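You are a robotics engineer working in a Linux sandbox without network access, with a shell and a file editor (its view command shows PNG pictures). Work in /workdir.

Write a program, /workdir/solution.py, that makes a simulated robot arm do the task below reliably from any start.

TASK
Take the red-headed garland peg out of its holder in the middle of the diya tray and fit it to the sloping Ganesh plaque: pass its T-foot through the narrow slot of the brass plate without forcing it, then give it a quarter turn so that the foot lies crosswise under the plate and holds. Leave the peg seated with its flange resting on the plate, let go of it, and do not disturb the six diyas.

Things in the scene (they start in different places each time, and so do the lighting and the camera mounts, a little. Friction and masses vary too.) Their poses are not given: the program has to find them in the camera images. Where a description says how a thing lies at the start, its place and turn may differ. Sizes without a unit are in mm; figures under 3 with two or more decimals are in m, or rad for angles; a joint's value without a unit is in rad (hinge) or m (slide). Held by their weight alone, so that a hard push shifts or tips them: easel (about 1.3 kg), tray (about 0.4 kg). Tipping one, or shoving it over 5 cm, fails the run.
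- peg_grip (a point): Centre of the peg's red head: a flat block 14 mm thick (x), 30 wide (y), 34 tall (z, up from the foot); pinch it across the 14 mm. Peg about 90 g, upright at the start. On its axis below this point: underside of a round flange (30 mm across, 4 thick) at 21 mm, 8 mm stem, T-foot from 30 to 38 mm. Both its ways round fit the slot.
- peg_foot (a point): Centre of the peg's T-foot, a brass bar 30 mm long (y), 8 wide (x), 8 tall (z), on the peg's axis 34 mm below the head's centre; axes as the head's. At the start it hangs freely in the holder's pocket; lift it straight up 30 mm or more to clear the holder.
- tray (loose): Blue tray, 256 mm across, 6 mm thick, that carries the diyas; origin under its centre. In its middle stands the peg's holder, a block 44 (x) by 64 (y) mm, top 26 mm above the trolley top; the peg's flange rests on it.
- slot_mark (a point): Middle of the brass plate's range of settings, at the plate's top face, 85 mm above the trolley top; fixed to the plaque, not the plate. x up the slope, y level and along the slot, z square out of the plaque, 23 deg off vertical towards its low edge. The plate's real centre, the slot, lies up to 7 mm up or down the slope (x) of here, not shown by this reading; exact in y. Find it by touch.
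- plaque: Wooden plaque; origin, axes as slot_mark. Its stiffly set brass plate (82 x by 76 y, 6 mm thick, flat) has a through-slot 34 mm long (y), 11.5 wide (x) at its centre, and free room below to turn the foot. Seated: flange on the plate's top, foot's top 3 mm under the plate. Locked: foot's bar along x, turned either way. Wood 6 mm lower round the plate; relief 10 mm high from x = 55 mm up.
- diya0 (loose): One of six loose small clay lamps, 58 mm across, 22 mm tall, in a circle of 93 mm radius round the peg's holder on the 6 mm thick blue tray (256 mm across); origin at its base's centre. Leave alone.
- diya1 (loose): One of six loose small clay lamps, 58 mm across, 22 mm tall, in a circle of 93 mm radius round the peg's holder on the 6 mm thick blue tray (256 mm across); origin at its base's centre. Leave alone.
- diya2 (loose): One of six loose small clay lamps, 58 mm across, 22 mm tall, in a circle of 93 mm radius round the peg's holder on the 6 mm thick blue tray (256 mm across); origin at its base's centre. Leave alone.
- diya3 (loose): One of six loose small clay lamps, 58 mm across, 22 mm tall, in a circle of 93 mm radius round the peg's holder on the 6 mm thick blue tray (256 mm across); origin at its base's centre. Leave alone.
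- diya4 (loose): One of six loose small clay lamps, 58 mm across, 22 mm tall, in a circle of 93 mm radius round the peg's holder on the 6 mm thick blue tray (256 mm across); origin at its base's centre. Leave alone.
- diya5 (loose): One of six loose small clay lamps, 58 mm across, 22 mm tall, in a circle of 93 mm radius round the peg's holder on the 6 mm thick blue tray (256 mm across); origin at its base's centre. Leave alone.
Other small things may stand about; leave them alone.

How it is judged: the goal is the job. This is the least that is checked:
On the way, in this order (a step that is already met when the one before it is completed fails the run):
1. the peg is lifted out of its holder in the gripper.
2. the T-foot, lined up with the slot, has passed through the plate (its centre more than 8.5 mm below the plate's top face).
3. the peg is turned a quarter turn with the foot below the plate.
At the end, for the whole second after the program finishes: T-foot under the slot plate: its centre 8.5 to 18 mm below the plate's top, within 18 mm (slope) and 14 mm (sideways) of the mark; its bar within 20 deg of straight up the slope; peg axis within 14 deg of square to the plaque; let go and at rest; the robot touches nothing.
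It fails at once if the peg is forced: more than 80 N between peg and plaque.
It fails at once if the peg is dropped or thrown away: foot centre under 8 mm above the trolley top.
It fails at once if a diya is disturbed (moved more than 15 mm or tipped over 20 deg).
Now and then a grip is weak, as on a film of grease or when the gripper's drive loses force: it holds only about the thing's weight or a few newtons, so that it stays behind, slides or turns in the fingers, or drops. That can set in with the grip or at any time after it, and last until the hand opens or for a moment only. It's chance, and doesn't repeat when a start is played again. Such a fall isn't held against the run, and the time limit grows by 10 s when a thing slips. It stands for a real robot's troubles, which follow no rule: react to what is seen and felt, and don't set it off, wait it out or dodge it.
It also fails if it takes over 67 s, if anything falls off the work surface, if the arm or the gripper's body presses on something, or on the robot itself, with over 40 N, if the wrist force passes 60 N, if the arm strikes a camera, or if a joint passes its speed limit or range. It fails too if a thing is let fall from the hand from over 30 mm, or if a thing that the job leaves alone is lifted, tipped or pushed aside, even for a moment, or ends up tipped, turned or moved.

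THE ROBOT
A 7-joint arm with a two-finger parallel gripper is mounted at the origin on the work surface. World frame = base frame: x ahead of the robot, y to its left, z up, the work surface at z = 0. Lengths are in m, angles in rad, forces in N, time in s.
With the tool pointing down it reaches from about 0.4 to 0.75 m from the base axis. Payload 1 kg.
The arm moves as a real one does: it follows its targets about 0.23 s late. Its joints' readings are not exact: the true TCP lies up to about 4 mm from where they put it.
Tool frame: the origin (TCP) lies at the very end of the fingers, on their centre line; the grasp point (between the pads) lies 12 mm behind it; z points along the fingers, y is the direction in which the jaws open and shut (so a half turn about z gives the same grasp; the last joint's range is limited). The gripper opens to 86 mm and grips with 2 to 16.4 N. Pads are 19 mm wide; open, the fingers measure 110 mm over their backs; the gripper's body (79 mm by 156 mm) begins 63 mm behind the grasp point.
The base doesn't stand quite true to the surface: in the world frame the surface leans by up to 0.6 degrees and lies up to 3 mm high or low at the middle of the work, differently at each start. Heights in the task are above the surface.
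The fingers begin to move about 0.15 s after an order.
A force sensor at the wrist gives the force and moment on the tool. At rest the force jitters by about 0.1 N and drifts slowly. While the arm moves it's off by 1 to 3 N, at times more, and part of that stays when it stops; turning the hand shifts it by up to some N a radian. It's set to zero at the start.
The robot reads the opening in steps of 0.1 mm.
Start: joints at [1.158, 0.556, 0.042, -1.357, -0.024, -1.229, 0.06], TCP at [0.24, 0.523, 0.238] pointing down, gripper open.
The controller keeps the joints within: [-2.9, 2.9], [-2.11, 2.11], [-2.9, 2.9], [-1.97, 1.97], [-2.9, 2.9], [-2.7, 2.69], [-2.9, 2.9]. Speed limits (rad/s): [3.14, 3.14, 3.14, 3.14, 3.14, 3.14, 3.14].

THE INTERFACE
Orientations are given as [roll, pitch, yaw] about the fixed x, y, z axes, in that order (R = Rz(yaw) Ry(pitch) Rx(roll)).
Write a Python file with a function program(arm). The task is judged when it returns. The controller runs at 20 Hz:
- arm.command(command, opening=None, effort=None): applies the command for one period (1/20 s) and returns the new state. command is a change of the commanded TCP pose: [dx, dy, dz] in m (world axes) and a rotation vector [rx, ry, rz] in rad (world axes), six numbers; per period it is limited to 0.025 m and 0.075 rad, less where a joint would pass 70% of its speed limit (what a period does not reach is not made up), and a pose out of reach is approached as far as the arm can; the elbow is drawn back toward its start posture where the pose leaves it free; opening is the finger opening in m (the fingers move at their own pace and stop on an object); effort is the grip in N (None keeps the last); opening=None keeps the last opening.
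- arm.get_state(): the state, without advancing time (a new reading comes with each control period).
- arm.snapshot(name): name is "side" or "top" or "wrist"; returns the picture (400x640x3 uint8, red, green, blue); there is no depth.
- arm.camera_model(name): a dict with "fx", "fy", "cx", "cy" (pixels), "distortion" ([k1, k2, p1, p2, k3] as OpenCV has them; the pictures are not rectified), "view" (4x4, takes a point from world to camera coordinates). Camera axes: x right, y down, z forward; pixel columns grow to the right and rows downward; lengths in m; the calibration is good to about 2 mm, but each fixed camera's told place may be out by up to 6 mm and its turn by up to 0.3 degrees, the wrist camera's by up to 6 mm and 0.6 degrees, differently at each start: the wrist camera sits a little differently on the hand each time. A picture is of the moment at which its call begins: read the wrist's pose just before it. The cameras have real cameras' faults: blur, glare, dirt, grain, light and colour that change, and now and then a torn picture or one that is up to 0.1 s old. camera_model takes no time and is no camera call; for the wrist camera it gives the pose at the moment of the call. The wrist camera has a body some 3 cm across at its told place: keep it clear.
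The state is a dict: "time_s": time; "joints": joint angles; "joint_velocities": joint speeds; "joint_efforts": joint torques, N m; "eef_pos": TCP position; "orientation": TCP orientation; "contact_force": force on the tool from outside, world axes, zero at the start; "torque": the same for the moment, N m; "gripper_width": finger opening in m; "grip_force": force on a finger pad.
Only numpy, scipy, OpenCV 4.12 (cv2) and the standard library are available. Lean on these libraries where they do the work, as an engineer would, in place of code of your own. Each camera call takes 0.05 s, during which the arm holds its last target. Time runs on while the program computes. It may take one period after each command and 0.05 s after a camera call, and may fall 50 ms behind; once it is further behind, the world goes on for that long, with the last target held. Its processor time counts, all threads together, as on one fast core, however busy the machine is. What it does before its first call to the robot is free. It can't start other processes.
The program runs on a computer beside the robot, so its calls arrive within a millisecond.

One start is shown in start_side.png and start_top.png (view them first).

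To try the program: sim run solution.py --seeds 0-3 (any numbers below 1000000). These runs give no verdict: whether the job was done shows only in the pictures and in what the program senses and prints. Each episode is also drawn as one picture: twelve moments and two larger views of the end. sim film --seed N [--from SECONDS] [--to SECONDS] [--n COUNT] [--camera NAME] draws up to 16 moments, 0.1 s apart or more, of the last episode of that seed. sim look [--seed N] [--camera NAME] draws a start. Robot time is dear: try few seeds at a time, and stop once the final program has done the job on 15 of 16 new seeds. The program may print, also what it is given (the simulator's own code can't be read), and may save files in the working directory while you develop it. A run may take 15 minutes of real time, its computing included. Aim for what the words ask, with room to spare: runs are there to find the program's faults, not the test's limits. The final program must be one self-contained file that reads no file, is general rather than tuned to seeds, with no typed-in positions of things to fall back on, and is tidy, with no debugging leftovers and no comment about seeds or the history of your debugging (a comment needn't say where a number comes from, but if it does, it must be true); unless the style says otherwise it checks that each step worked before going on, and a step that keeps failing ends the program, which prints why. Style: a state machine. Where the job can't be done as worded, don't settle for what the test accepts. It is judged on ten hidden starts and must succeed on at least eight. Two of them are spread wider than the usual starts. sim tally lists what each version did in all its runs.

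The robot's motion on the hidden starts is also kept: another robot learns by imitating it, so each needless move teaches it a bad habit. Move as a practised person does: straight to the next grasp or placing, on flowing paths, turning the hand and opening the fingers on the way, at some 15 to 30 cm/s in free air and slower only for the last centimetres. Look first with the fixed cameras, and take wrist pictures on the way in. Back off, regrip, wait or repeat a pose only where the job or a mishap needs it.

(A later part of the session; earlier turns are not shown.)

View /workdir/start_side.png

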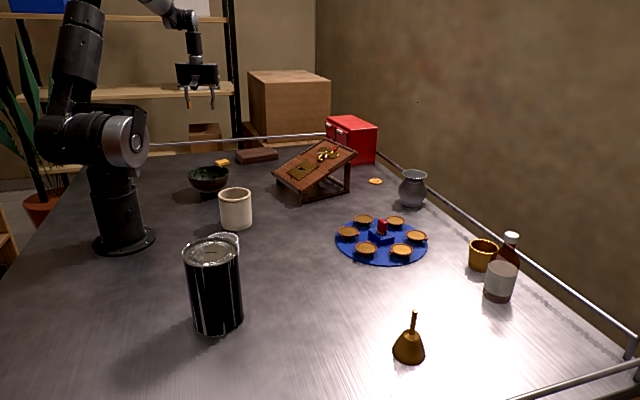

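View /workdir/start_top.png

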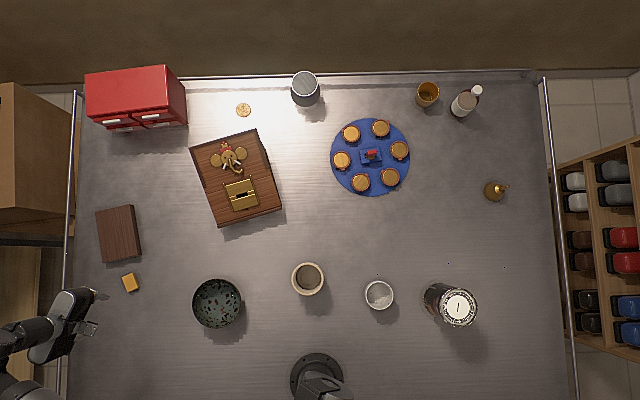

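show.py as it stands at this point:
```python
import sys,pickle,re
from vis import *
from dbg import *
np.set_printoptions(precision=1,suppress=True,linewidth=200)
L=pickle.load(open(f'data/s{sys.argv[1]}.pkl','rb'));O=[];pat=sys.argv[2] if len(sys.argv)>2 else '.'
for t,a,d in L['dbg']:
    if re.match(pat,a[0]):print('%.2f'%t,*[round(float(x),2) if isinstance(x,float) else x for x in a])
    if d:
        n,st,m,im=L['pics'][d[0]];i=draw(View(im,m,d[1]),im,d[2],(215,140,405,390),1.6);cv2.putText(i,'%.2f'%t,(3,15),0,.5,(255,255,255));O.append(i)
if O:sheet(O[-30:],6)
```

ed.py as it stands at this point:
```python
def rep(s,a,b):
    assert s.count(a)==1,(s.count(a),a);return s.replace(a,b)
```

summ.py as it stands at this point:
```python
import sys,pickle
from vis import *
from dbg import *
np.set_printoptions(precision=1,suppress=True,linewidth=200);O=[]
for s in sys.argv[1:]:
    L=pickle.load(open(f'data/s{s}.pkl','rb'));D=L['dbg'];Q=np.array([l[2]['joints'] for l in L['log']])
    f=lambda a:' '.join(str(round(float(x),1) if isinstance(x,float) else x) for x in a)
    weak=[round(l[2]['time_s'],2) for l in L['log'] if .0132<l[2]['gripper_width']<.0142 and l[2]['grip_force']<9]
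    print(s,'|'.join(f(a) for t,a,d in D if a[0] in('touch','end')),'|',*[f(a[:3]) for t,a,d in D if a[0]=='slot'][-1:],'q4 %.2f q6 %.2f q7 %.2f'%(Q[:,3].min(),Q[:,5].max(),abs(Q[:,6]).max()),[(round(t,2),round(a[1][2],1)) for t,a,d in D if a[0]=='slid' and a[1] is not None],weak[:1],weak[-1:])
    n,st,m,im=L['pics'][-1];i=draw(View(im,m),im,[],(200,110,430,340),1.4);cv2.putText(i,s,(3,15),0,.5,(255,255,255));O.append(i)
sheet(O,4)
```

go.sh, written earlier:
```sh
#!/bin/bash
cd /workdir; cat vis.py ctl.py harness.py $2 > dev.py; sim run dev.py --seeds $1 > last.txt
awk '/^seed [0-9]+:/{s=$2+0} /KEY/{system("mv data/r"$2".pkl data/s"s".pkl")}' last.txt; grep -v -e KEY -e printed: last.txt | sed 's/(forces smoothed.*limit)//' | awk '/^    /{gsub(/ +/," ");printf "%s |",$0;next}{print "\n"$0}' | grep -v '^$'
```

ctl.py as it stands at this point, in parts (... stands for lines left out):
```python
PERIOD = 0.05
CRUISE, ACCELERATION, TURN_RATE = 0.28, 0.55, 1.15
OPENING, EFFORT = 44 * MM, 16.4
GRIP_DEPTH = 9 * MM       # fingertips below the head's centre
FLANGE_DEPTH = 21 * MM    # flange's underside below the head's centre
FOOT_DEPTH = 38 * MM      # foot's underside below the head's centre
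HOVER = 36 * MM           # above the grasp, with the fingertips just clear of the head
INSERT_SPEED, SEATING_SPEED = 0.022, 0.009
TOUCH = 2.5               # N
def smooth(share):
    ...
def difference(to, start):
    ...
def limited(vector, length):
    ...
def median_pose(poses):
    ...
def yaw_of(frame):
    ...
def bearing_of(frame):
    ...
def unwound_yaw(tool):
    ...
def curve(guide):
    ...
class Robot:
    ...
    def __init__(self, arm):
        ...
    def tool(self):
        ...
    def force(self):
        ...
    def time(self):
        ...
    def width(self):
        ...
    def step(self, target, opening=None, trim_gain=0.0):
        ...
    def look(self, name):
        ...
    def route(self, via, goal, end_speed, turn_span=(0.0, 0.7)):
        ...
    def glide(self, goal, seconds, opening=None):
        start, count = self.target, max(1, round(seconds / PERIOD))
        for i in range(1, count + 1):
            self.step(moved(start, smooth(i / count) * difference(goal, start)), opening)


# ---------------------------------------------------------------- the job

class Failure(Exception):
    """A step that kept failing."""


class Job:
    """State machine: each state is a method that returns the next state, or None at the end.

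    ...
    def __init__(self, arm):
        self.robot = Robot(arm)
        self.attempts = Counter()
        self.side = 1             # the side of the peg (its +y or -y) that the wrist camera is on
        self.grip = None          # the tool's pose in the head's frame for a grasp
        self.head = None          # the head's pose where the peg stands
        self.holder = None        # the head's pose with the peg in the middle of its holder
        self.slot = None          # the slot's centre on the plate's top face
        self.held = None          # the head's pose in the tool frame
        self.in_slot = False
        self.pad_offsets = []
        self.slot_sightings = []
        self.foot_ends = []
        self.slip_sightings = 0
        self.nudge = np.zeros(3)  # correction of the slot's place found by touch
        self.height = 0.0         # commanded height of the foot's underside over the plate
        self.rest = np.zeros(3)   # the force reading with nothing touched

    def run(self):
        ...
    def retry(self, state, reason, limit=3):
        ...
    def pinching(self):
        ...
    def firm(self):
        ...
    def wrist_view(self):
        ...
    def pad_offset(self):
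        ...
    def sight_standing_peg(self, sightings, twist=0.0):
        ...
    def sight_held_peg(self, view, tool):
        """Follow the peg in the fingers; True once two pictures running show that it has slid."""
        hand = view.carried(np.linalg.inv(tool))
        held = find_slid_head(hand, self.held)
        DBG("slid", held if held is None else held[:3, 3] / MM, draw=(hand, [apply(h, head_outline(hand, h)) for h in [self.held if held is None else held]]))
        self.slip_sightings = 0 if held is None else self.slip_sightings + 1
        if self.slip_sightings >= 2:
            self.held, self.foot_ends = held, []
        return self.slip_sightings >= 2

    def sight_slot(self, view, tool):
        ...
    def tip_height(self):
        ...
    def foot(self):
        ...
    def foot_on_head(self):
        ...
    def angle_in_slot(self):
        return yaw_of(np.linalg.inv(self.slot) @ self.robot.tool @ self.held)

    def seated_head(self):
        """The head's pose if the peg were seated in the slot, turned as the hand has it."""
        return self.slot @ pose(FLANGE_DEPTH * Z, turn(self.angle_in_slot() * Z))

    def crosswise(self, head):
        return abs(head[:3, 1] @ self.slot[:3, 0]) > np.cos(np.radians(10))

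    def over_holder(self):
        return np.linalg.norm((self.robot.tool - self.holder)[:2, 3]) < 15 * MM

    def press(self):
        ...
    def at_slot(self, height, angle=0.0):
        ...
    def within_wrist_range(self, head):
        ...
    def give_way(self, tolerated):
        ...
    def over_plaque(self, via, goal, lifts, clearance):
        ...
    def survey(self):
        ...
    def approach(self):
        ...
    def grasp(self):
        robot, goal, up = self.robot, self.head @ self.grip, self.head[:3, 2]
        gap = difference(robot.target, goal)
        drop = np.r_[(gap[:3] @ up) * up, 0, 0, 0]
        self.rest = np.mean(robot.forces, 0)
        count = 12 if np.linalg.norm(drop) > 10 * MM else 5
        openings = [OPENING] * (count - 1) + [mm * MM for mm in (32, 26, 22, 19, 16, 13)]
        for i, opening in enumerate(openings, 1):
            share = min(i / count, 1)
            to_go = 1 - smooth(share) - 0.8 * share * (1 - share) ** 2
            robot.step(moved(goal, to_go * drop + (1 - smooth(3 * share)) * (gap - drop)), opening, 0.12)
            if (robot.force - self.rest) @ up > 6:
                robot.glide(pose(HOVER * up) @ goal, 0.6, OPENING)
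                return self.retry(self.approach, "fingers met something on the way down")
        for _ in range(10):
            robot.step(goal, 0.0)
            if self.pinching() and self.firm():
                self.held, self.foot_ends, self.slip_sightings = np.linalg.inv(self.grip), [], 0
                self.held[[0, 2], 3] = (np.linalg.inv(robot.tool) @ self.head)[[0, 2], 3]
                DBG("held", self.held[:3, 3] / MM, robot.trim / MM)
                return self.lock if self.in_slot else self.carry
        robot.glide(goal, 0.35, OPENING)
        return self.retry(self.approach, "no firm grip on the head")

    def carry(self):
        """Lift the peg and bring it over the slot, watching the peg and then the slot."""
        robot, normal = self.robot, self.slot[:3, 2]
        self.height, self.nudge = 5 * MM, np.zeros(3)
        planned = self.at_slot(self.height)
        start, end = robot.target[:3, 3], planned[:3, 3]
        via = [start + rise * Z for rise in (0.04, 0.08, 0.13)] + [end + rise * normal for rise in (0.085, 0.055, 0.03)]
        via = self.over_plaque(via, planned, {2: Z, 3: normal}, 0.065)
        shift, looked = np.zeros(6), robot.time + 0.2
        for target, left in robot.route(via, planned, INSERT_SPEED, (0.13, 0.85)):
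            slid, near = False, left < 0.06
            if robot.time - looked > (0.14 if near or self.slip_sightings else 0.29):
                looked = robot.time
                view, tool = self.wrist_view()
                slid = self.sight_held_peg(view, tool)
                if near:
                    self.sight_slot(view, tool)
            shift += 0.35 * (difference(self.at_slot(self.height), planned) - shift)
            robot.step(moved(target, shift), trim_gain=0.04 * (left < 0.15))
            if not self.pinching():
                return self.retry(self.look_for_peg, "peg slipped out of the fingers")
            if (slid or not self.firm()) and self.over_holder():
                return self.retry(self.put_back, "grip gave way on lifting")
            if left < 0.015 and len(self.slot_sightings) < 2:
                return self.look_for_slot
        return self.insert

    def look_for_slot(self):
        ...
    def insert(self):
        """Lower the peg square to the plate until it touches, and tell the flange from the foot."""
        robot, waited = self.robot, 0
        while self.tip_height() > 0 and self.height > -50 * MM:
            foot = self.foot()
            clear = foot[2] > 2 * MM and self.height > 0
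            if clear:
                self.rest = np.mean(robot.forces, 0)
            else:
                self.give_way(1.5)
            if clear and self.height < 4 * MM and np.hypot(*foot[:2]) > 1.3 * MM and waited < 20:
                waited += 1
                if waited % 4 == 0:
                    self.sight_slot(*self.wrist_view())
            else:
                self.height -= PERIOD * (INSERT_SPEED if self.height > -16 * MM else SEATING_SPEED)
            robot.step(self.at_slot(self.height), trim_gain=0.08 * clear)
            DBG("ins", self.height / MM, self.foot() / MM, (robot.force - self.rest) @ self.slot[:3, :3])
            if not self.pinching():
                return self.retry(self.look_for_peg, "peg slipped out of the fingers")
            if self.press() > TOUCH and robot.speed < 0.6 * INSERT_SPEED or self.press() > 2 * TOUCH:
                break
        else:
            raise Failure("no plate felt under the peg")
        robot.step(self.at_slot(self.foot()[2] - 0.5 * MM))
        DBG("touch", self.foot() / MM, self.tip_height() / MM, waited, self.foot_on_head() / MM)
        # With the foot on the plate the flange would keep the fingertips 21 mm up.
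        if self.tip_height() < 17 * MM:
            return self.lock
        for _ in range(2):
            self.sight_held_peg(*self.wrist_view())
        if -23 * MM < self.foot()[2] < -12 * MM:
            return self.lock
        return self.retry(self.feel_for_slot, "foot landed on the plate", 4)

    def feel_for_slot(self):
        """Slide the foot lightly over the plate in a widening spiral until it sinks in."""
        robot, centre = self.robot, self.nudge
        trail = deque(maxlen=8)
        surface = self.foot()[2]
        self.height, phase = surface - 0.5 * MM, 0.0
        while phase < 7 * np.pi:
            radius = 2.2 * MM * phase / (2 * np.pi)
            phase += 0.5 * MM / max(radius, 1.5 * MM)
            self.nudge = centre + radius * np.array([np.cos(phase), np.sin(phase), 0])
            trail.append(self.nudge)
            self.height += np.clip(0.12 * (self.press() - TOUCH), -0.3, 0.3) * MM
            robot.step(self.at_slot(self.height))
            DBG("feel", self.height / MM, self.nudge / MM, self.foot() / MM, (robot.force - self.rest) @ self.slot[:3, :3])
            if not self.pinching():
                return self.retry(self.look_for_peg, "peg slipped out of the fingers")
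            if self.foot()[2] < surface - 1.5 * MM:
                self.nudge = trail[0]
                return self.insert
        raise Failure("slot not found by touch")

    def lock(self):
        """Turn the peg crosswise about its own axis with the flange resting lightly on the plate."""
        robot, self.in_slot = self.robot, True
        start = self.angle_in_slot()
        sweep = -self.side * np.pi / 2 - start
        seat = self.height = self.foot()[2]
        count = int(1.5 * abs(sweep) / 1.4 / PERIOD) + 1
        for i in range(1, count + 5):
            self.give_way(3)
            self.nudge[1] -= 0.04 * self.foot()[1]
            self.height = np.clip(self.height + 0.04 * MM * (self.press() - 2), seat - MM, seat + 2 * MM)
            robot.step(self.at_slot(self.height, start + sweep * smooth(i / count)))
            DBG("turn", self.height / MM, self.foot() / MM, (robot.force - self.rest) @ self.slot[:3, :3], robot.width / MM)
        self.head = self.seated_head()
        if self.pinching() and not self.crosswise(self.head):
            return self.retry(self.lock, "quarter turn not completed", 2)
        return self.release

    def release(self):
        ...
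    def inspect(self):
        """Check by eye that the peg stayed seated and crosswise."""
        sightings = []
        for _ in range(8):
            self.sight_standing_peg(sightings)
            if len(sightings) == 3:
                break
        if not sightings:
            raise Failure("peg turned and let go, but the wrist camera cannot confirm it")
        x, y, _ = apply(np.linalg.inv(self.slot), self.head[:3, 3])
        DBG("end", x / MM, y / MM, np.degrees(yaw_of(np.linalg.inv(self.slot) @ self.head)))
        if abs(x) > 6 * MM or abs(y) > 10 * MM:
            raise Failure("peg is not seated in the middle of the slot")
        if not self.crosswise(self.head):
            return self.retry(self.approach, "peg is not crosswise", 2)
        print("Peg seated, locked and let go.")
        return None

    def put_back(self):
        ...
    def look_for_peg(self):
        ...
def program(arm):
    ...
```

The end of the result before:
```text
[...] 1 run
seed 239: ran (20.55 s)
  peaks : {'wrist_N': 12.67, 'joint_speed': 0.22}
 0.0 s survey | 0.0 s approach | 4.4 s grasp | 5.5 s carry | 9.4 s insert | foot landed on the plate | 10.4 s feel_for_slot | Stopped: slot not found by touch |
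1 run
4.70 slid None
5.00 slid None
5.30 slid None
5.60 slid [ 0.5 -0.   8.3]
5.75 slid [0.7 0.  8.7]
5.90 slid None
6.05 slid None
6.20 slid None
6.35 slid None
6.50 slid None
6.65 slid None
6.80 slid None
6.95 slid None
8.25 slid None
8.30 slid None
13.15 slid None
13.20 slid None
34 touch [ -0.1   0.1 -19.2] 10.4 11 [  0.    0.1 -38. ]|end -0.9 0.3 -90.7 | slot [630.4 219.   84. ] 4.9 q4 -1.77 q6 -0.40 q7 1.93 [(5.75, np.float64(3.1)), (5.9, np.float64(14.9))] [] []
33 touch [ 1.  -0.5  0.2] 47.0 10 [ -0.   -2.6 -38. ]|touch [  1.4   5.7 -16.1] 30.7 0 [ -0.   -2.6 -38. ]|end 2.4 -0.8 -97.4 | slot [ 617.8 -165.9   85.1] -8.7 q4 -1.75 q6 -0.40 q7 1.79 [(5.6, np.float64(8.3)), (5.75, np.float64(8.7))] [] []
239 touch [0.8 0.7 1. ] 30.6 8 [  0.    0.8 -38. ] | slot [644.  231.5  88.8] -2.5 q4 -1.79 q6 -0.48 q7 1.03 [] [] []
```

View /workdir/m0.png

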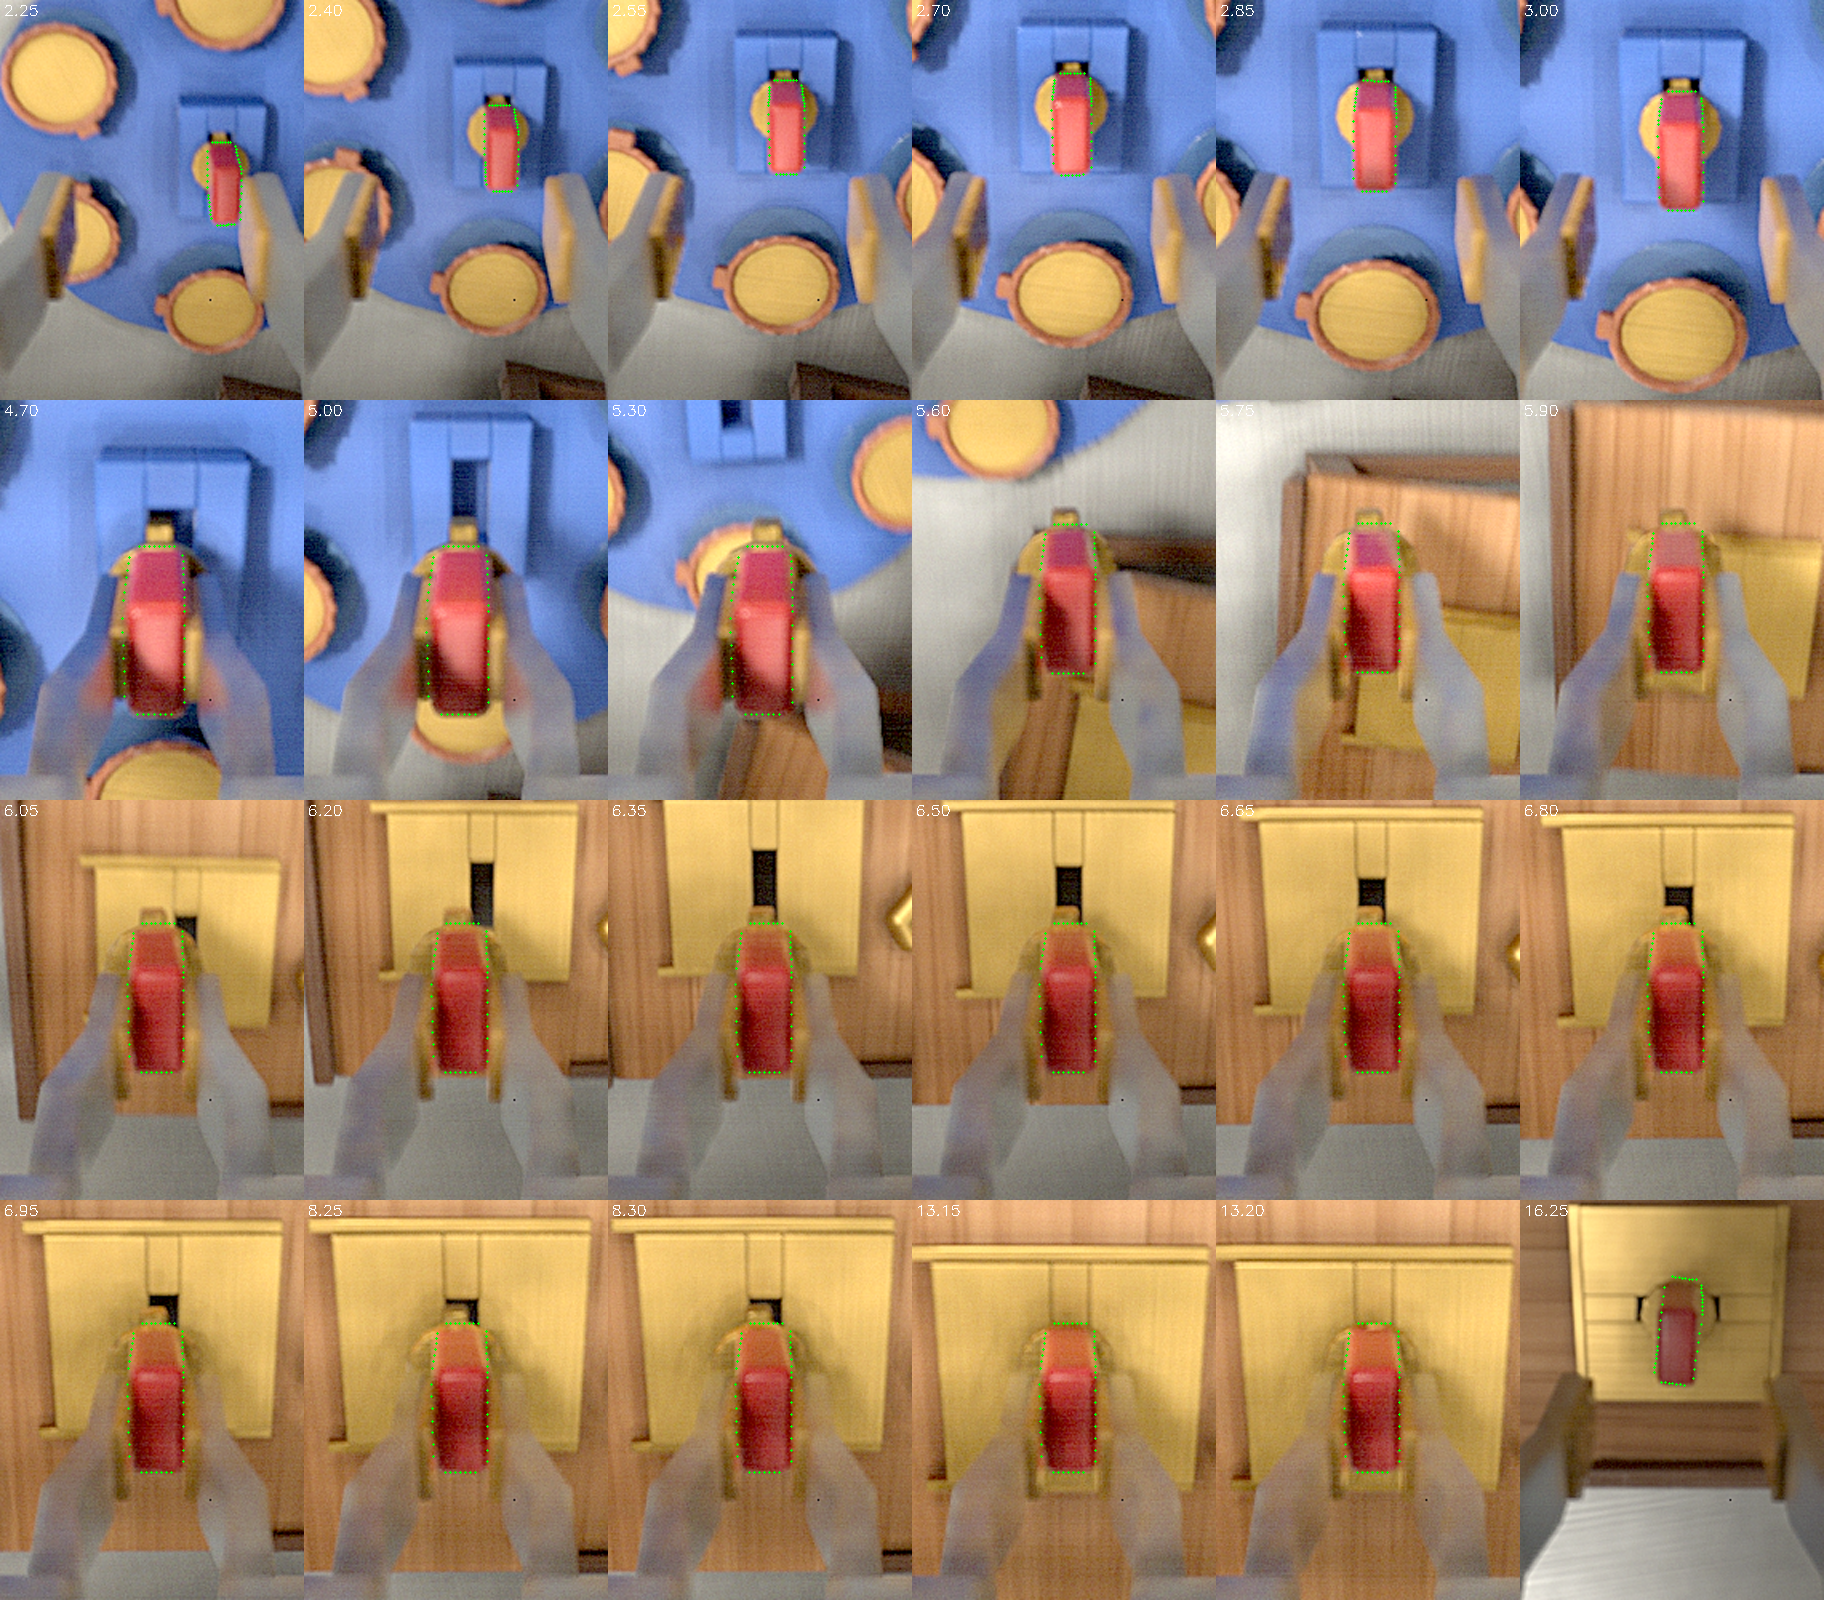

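```bash
cd /workdir; python3 show.py 33 feel | awk 'NR%5==0';python3 show.py 239 'feel|head' | awk 'NR<9||NR%3==0'
```

```text
8.55 feel 1.06 [-0.   0.5  0. ] [ 1.8 -0.6 -0.2] [-0.7  0.9 12.1]
8.80 feel 2.56 [-1.  -0.2  0. ] [ 1.7 -0.5 -0.1] [-0.   0.4 11.2]
9.05 feel 4.06 [ 0.4 -1.6  0. ] [ 1.4 -0.3  0.4] [-0.   0.5  2.9]
9.30 feel 3.01 [ 2.1 -0.   0. ] [ 1.2 -1.   3.1] [ 0.  -0.1 -0.5]
9.55 feel 1.51 [1.2 2.2 0. ] [ 0.7 -1.1  3.2] [-0.1 -0.2 -0. ]
9.80 feel 0.01 [-1.1  2.6  0. ] [2.5 3.  3. ] [-0.1  0.1  0.1]
10.05 feel -1.4 [-3.  1.  0.] [2.  3.3 2.3] [-0.2 -0.5  0.2]
10.30 feel -2.86 [-3.1 -1.4  0. ] [-0.3  2.5  0.7] [0.5 1.1 2.3]
10.55 feel -1.9 [-1.5 -3.3  0. ] [-0.4 -1.6  0.2] [0.4 2.  9. ]
10.80 feel -0.4 [ 0.9 -3.8  0. ] [-0.7 -3.2  0.2] [1.3 2.1 8.6]
11.05 feel 1.1 [ 3.1 -2.7  0. ] [-1.  -3.4  0.4] [0.3 1.4 3.8]
11.30 feel 0.59 [ 4.3 -0.6  0. ] [ 1.7 -3.9  1.3] [-0.5  0.2 -0.3]
11.55 feel -0.82 [4.1 1.9 0. ] [ 3.9 -0.4  0.5] [-0.2  0.2 -0.2]
11.80 feel -2.2 [2.7 3.9 0. ] [ 4.2  2.7 -0.4] [-0.5 -2.   0.2]
12.05 feel -3.49 [0.4 4.9 0. ] [ 5.8  3.1 -0.9] [-0.4 -2.5  1.1]
3.40 head [ 579.2 -315.2   52.8] -61.65
3.55 head [ 579.  -314.7   52.5] -64.51
3.70 head [ 578.2 -313.6   51.6] -60.99
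3.85 head [ 578.6 -313.    51.1] -64.32
4.00 head [ 577.5 -312.8   51. ] -63.76
4.15 head [ 577.9 -312.6   51.2] -62.94
4.30 head [ 577.6 -312.5   51.2] -62.71
10.55 feel 0.64 [0. 0. 0.] [1.8 0.8 0.7] [ 0.4 -0.5  5.4]
10.60 feel 0.94 [0.1 0.1 0. ] [1.8 0.8 0.7] [ 0.4 -0.1  4.6]
10.75 feel 1.53 [-0.   0.5  0. ] [1.  1.1 0.7] [ 0.7 -0.1  3.1]
10.90 feel 1.46 [-0.7  0.4  0. ] [-0.9  1.2  0.7] [0.3 0.3 0.9]
11.05 feel 0.72 [-1.  -0.6  0. ] [-1.6  0.9  1. ] [ 0.1 -0.1  0.1]
11.20 feel -0.07 [-0.1 -1.5  0. ] [-1.7 -0.   1.3] [0.2 0.2 0. ]
11.35 feel -0.88 [ 1.3 -1.3  0. ] [-0.7 -0.8  1.5] [-0.3 -0.   0.3]
11.50 feel -1.62 [ 2.1 -0.   0. ] [2.2 0.5 2.3] [0.3 0.1 0.7]
11.65 feel -2.36 [1.9 1.4 0. ] [3.  0.6 0.8] [-1.2 -0.6  2. ]
11.80 feel -1.83 [0.8 2.4 0. ] [3.7 1.  0.7] [-1.  -1.2  8.5]
11.95 feel -0.93 [-0.6  2.7  0. ] [3.7 1.1 0.7] [-0.4 -1.5  7.3]
12.10 feel -0.08 [-2.   2.2  0. ] [2.5 3.1 0.7] [ 0.3 -0.2  3.5]
12.25 feel -0.17 [-3.  1.  0.] [1.2 4.8 0.8] [0.4 0.2 0.6]
12.40 feel -0.52 [-3.3 -0.4  0. ] [-0.5  3.8  0.7] [0.8 0.  3.6]
12.55 feel 0.15 [-2.9 -1.9  0. ] [-1.3  2.9  0.7] [0.7 0.7 6.8]
12.70 feel 1.05 [-2. -3.  0.] [-1.8  2.1  0.7] [0.9 1.6 8. ]
12.85 feel 1.95 [-0.6 -3.7  0. ] [-1.9  1.7  0.7] [1.  1.4 8. ]
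13.00 feel 2.85 [ 0.9 -3.8  0. ] [-2.1  1.5  0.7] [0.9 1.1 7.5]
13.15 feel 3.75 [ 2.3 -3.3  0. ] [-3.2  0.3  0.7] [1.4 1.1 7.6]
13.30 feel 4.65 [ 3.4 -2.4  0. ] [-3.9 -0.2  0.7] [0.9 0.9 4.7]
13.45 feel 4.85 [ 4.1 -1.1  0. ] [-4.4 -1.8  0.9] [-0.3  0.  -0.6]
13.60 feel 3.98 [4.4 0.4 0. ] [ 1.3 -1.2  3.7] [-0.1 -0.3  0.2]
13.75 feel 3.11 [4.1 1.9 0. ] [ 3.5 -0.3  4.6] [ 0.2  0.2 -0.6]
13.90 feel 2.26 [3.4 3.2 0. ] [ 6.1 -0.1  5.5] [ 0.1 -0.2  0. ]
14.05 feel 1.4 [2.3 4.2 0. ] [6.8 1.  6.3] [ 0.8 -0.2  0.6]
14.20 feel 0.69 [0.9 4.8 0. ] [3.9 3.4 4.5] [0.2 0.4 0.1]
14.35 feel -0.14 [-0.6  4.9  0. ] [3.  5.3 3. ] [ 0.4 -0.4 -0. ]
14.50 feel -0.96 [-2.1  4.6  0. ] [2.8 6.8 2.2] [ 0.5 -0.3  0.2]
14.65 feel -1.78 [-3.4  3.9  0. ] [0.8 6.5 1.2] [0.  0.3 0.1]
14.80 feel -1.91 [-4.4  2.9  0. ] [-0.2  6.1  0.7] [0.5 0.6 3.4]
14.95 feel -1.28 [-5.1  1.5  0. ] [-0.9  5.7  0.7] [1.  1.1 6.7]
15.10 feel -0.38 [-5.5  0.1  0. ] [-1.5  5.2  0.7] [1.4 1.7 9.2]
15.25 feel 0.52 [-5.4 -1.4  0. ] [-2.   4.8  0.6] [ 1.4  2.  11.8]
15.40 feel 1.42 [-4.9 -2.8  0. ] [-2.4  4.3  0.6] [ 1.6  1.8 13.5]
15.55 feel 2.32 [-4.1 -4.1  0. ] [-3.8  2.9  0.6] [1.4 1.2 9.9]
15.70 feel 3.22 [-2.9 -5.   0. ] [-5.   1.9  0.7] [0.9 1.1 7.3]
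15.85 feel 4.12 [-1.6 -5.7  0. ] [-5.8  0.7  0.7] [0.6 1.2 5.1]
16.00 feel 4.17 [-0.1 -6.   0. ] [-6.3 -4.7  1. ] [-0.2 -0.5 -0.8]
16.15 feel 3.37 [ 1.4 -5.9  0. ] [-4.1 -7.3  2.9] [0.2 0.1 0. ]
16.30 feel 2.49 [ 2.8 -5.5  0. ] [-1.4 -8.8  3.3] [ 0.4 -0.5  0.7]
16.45 feel 1.77 [ 4.1 -4.8  0. ] [ 3.  -7.8  4.6] [ 0.5 -0.2  0.5]
16.60 feel 1.1 [ 5.2 -3.7  0. ] [ 5.4 -5.2  5.4] [ 0.3 -0.5  0.2]
16.75 feel 0.27 [ 6.  -2.4  0. ] [ 7.4 -3.3  5.3] [ 0.4 -0.1  0.4]
16.90 feel -0.54 [ 6.4 -1.   0. ] [ 6.4 -2.4  2.6] [ 0.3 -0.1  0.2]
17.05 feel -1.36 [6.6 0.5 0. ] [ 7.1 -1.7  1.1] [0.3 0.2 0.6]
17.20 feel -1.3 [6.4 1.9 0. ] [ 8.  -1.1  0.8] [-0.7 -0.1  5.8]
17.35 feel -0.4 [5.9 3.3 0. ] [ 8.5 -0.6  0.7] [-0.9 -1.5  7.7]
17.50 feel 0.5 [5.1 4.6 0. ] [8.4 2.3 0.8] [ 0.  -1.   4.6]
17.65 feel 1.13 [4.  5.6 0. ] [6.  5.7 0.8] [ 0.1 -0.4  2.8]
17.80 feel 0.96 [2.7 6.4 0. ] [3.9 9.1 0.9] [0.2 0.3 0.2]
17.95 feel 0.13 [1.3 6.9 0. ] [4.3 8.9 1.8] [-0.1  0.1  0.1]
18.10 feel -0.73 [-0.2  7.1  0. ] [2.9 8.4 1.8] [ 0.1 -0.4 -0.3]
18.25 feel -1.63 [-1.7  7.   0. ] [1.1 8.3 0.8] [ 0.1 -0.2  0.8]
18.40 feel -2.1 [-3.1  6.6  0. ] [0.9 8.4 0.7] [0.6 0.1 3.5]
18.55 feel -1.43 [-4.4  5.9  0. ] [0.5 8.4 0.7] [1.4 0.3 6.4]
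18.70 feel -0.53 [-5.6  4.9  0. ] [-0.5  8.2  0.6] [1.5 0.4 8.9]
18.85 feel 0.37 [-6.5  3.7  0. ] [-1.4  8.   0.6] [ 2.1  0.9 11.3]
19.00 feel 1.27 [-7.2  2.4  0. ] [-2.2  7.7  0.6] [ 2.3  1.5 13.5]
19.15 feel 2.17 [-7.6  1.   0. ] [-4.4  6.5  0.6] [ 1.3  1.7 11.2]
```

```bash
cd /workdir; python3 - <<'E'
from ed import rep
s=open('ctl.py').read()
a=s.index("    def feel_for_slot");b=s.index("    def lock")
s=s[:a]+'''    def feel_for_slot(self):
        """Ease the foot off the plate and aim for the likeliest place that no touch has ruled out."""
        robot, touch = self.robot, self.foot()
        robot.glide(robot.target, 0.15)
        if self.press() < TOUCH and self.foot()[2] < touch[2] - 0.7 * MM:
            self.height = self.foot()[2]
            return self.insert
        if not self.misses:
            # The touch gives the plate's true distance: move the slot along the camera's line of sight.
            sight = Z + self.side * np.tan(np.radians(20)) * Y
            self.slot = self.slot @ pose(np.clip(touch[2] + 0.5 * MM, -4 * MM, 6 * MM) * sight)
        self.misses.append(self.foot()[:2])
        self.height, self.nudge = 3.5 * MM, np.r_[likeliest_place(self.misses), 0]
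        robot.glide(self.at_slot(self.height), 0.2)
        for _ in range(8):
            robot.step(self.at_slot(self.height))
        return self.insert

'''+s[b:]
s=rep(s,"class Failure(",'''def likeliest_place(misses):
    """Where on the plate the foot has the best chance of going in, given where it has not."""
    step = 0.25 * MM
    places = np.moveaxis(np.mgrid[-36:37, -36:37], 0, -1) * step
    chance = np.exp(-np.linalg.norm(places, axis=-1) / (2 * MM))
    for miss in misses:
        chance[np.abs(places - miss).max(-1) < 1.75 * MM] *= 0.02
    chance = cv2.blur(chance, (13, 13))
    return places[np.unravel_index(np.argmax(chance), chance.shape)]


class Failure(''')
s=rep(s,"        self.slip_sightings = 0\n","        self.slip_sightings = 0\n        self.misses = []          # where the foot has landed on the plate\n")
s=rep(s,"np.hypot(*foot[:2]) > 1.3 * MM","np.hypot(*(foot - self.nudge)[:2]) > 1.3 * MM")
s=rep(s,"if waited % 4 == 0:","if waited % 4 == 0 and not self.misses:")
s=rep(s,'"foot landed on the plate", 4)','"foot landed on the plate", 20)')
s=rep(s,'''            if clear:
                self.rest = np.mean(robot.forces, 0)
            else:
                self.give_way(1.5)''','''            if not clear:
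                self.give_way(1.5)
            elif not self.misses and self.press() < TOUCH:
                self.rest = np.median(robot.forces, 0)''')
s=rep(s,"        robot, waited = self.robot, 0\n","        robot, waited = self.robot, 0\n")
s=rep(s,'''            if not self.pinching():
                return self.retry(self.look_for_peg, "peg slipped out of the fingers")
            if (slid''','''            if left > 0.015:
                self.rest = np.median(robot.forces, 0)
            elif self.press() > 2 * TOUCH:
                self.height = self.foot()[2]
                break
            if not self.pinching():
                return self.retry(self.look_for_peg, "peg slipped out of the fingers")
            if (slid''')
s=rep(s,"def crosswise(self, head):\n        return abs(head[:3, 1] @ self.slot[:3, 0]) > np.cos(np.radians(10))","def crosswise(self, degrees):\n        return abs(self.head[:3, 1] @ self.slot[:3, 0]) > np.cos(np.radians(degrees))")
s=rep(s,"and not self.crosswise(self.head)","and not self.crosswise(5)");s=rep(s,"self.crosswise(self.head)","self.crosswise(13)")
open('ctl.py','w').write(s)
E
./go.sh 239 i3.py| grep -v drawn;  ./go.sh 33 i2.py| grep -v drawn
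(echo "SEQ=[.03]*6;WHEN=lambda j:j.slot_sightings and j.foot()[2]<.002"; cat inj.py) > i4.py;  ./go.sh 293 i4.py| grep -v drawn
echo "_sv=survey
def survey(v):
    h,s=_sv(v);return h@pose(rotation=turn(Z*.9)),pose([.04,0,0])@s" > i5.py; ./go.sh 35 i5.py | grep -v drawn; python3 summ.py 239 33 293 35
```

View /workdir/m.png

```text
seed 239: ran (35.91 s, 0.06 s of it while the program computed)
  peaks : {'wrist_N': 11.95, 'joint_speed': 0.34}
 0.0 s survey | 0.0 s approach | 4.4 s grasp | 5.5 s carry | 9.4 s insert | foot landed on the plate | 10.4 s feel_for_slot | 11.2 s insert | foot landed on the plate | 11.9 s feel_for_slot | 12.8 s insert | foot landed on the plate | 13.4 s feel_for_slot | 14.2 s insert | foot landed on the plate | 14.9 s feel_for_slot | 15.8 s insert | foot landed on the plate | 16.6 s feel_for_slot | 17.4 s insert | foot landed on the plate | 18.2 s feel_for_slot | 19.0 s insert | foot landed on the plate | 19.9 s feel_for_slot | 20.7 s insert | foot landed on the plate | 21.6 s feel_for_slot | 22.4 s insert | foot landed on the plate | 23.6 s feel_for_slot | 24.4 s insert | foot landed on the plate | 25.8 s feel_for_slot | 26.6 s insert | foot landed on the plate | 27.6 s feel_for_slot | 28.4 s insert | foot landed on the plate | 29.4 s feel_for_slot | 30.2 s insert | 31.2 s lock | 33.2 s release | 34.1 s inspect | Peg seated, locked and let go. |
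1 run
seed 33: ran (21.15 s)
  peaks : {'wrist_N': 17.0, 'joint_speed': 0.35}
 0.0 s survey | 0.0 s approach | 3.1 s grasp | 4.2 s carry | 7.0 s insert | foot landed on the plate | 8.2 s feel_for_slot | 9.1 s insert | foot landed on the plate | 9.7 s feel_for_slot | 10.5 s insert | foot landed on the plate | 11.4 s feel_for_slot | 12.2 s insert | foot landed on the plate | 13.2 s feel_for_slot | 14.1 s insert | foot landed on the plate | 14.2 s feel_for_slot | 15.0 s insert | foot landed on the plate | 15.6 s feel_for_slot | 15.8 s insert | 16.8 s lock | 18.8 s release | 19.7 s inspect | Stopped: peg is not seated in the middle of the slot |
1 run
seed 293: ran (15.52 s, 0.07 s of it while the program computed)
  peaks : {'wrist_N': 7.81, 'joint_speed': 0.35}
 0.0 s survey | 0.0 s approach | 3.9 s grasp | 5.0 s carry | 8.0 s insert | peg slipped out of the fingers | 9.5 s look_for_peg | 9.9 s approach | 10.2 s grasp | 11.2 s lock | 13.1 s release | 14.1 s inspect | Peg seated, locked and let go. |
1 run
seed 35: ran (47.16 s, 0.06 s of it while the program computed)
  peaks : {'wrist_N': 19.38, 'joint_speed': 0.24}
 0.0 s survey | 0.0 s approach | 3.0 s grasp | no firm grip on the head | 4.7 s approach | 5.1 s grasp | no firm grip on the head | 6.5 s approach | 7.2 s grasp | no firm grip on the head | 8.5 s approach | 8.8 s grasp | 9.4 s carry | 13.6 s insert | foot landed on the plate | 14.9 s feel_for_slot | 15.7 s insert | foot landed on the plate | 16.6 s feel_for_slot | 17.4 s insert | foot landed on the plate | 18.1 s feel_for_slot | 18.9 s insert | foot landed on the plate | 19.6 s feel_for_slot | 20.4 s insert | foot landed on the plate | 21.1 s feel_for_slot | 21.9 s insert | foot landed on the plate | 22.6 s feel_for_slot | 23.4 s insert | foot landed on the plate | 24.1 s feel_for_slot | 24.9 s insert | foot landed on the plate | 25.6 s feel_for_slot | 26.4 s insert | foot landed on the plate | 27.1 s feel_for_slot | 27.9 s insert | foot landed on the plate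 | 28.6 s feel_for_slot | 29.4 s insert | foot landed on the plate | 30.1 s feel_for_slot | 30.9 s insert | foot landed on the plate | 31.9 s feel_for_slot | 32.7 s insert | foot landed on the plate | 33.5 s feel_for_slot | 34.2 s insert | foot landed on the plate | 35.0 s feel_for_slot | 35.8 s insert | foot landed on the plate | 36.4 s feel_for_slot | 37.2 s insert | foot landed on the plate | 37.9 s feel_for_slot | 38.6 s insert | foot landed on the plate | 39.4 s feel_for_slot | 40.2 s insert | foot landed on the plate | 40.9 s feel_for_slot | 41.7 s insert | foot landed on the plate | 42.4 s feel_for_slot | 43.2 s insert | foot landed on the plate | 44.1 s feel_for_slot | 45.0 s insert | Stopped: foot landed on the plate |
1 run
239 touch [0.8 0.7 1. ] 30.6 8 [  0.    0.8 -38. ]|touch [ 0.9  0.5 -1.6] 27.9 0 [  0.    0.8 -38. ]|touch [-1.9  0.4 -2.3] 27.2 0 [  0.    0.8 -38. ]|touch [ 0.8 -1.7 -3.5] 26.0 0 [  0.    0.8 -38. ]|touch [-1.  -1.3 -4.8] 24.7 0 [  0.    0.8 -38. ]|touch [-2.4  0.4 -6.2] 23.3 0 [  0.    0.8 -38. ]|touch [-2.1 -0.8 -7.5] 22.0 0 [  0.    0.8 -38. ]|touch [-3.1 -0.2 -8.8] 20.8 0 [  0.    0.8 -38. ]|touch [ 1.3  5.7 -9.8] 19.7 4 [  0.    0.8 -38. ]|touch [  0.8   2.5 -10.6] 18.9 6 [  0.    0.8 -38. ]|touch [ -0.8   3.2 -11.2] 18.3 0 [  0.    0.8 -38. ]|touch [  0.2  -5.7 -11.7] 17.8 0 [  0.    0.8 -38. ]|touch [ -1.3  -4.4 -12.2] 17.3 0 [  0.    0.8 -38. ]|end -0.9 -8.1 -89.4 | slot [644.  231.5  88.8] -2.5 q4 -1.79 q6 -0.48 q7 1.03 [] [] []
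33 touch [ 1.  -0.5  0.2] 47.0 10 [ -0.   -2.6 -38. ]|touch [ 0.3 -1.6 -0.5] 46.2 0 [ -0.   -2.6 -38. ]|touch [ 0.6  0.6 -0.2] 46.5 6 [ -0.   -2.6 -38. ]|touch [-0.7  0.3 -0.2] 46.5 10 [ -0.   -2.6 -38. ]|touch [-2.9  2.1  0.2] 47.0 0 [ -0.   -2.6 -38. ]|touch [ 3.6  2.8 -0.3] 46.4 0 [ -0.   -2.6 -38. ]|touch [  1.1   3.5 -16.6] 30.1 0 [ -0.   -2.6 -38. ]|end -8.9 2.6 -92.0 | slot [ 617.8 -165.9   85.1] -8.7 q4 -1.75 q6 -0.39 q7 1.79 [(5.6, np.float64(8.3)), (5.75, np.float64(8.7))] [] []
293 end -0.1 -0.2 -91.8 | slot [686.2 216.7  86.5] -9.2 q4 -1.60 q6 -0.56 q7 1.21 [] [] []
35 touch [ 0.  -0.5  2.5] 31.4 15 [  0.    0.3 -38. ]|touch [ 2.5 -5.  -0.6] 28.2 2 [  0.    0.3 -38. ]|touch [ 1.1 -5.1 -1.3] 27.6 0 [  0.    0.3 -38. ]|touch [ 0.6 -4.6 -1.6] 27.3 0 [  0.    0.3 -38. ]|touch [-1.2 -3.7 -0.8] 28.1 0 [  0.    0.3 -38. ]|touch [-3.7 -2.8  0.3] 29.2 0 [  0.    0.3 -38. ]|touch [-3.6 -2.4  0.2] 29.1 0 [  0.    0.3 -38. ]|touch [ 4.6 -3.4  0.3] 29.2 0 [  0.    0.3 -38. ]|touch [-2.3 -2.3  0.2] 29.1 0 [  0.    0.3 -38. ]|touch [-2.9 -1.3  0.2] 29.1 0 [  0.    0.3 -38. ]|touch [ 3.8 -3.4 -0.1] 28.8 1 [  0.    0.3 -38. ]|touch [ 4.4 -1.3 -0.1] 28.8 8 [  0.    0.3 -38. ]|touch [-3.  -0.5 -0.1] 28.8 1 [  0.    0.3 -38. ]|touch [ 2.1 -3.9 -0.1] 28.8 0 [  0.    0.3 -38. ]|touch [ 1.4 -3.5 -0.5] 28.4 0 [  0.    0.3 -38. ]|touch [ 0.7 -2.4 -0.5] 28.4 0 [  0.    0.3 -38. ]|touch [ 1.3  3.  -0.5] 28.4 1 [  0.    0.3 -38. ]|touch [-2.   0.4 -0.5] 28.4 0 [  0.    0.3 -38. ]|touch [-2.   1.5 -0.5] 28.4 0 [  0.    0.3 -38. ]|touch [ 4.7 -2.  -0.5] 28.4 6 [  0.    0.3 -38. ]|touch [ 3.7 -1.8 -0.5] 28.4 3 [  0.    0.3 -38. ] | slot [ 632.9 -304.7   87.9] 15.6 q4 -1.59 q6 -0.72 q7 1.16 [] [] []
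```

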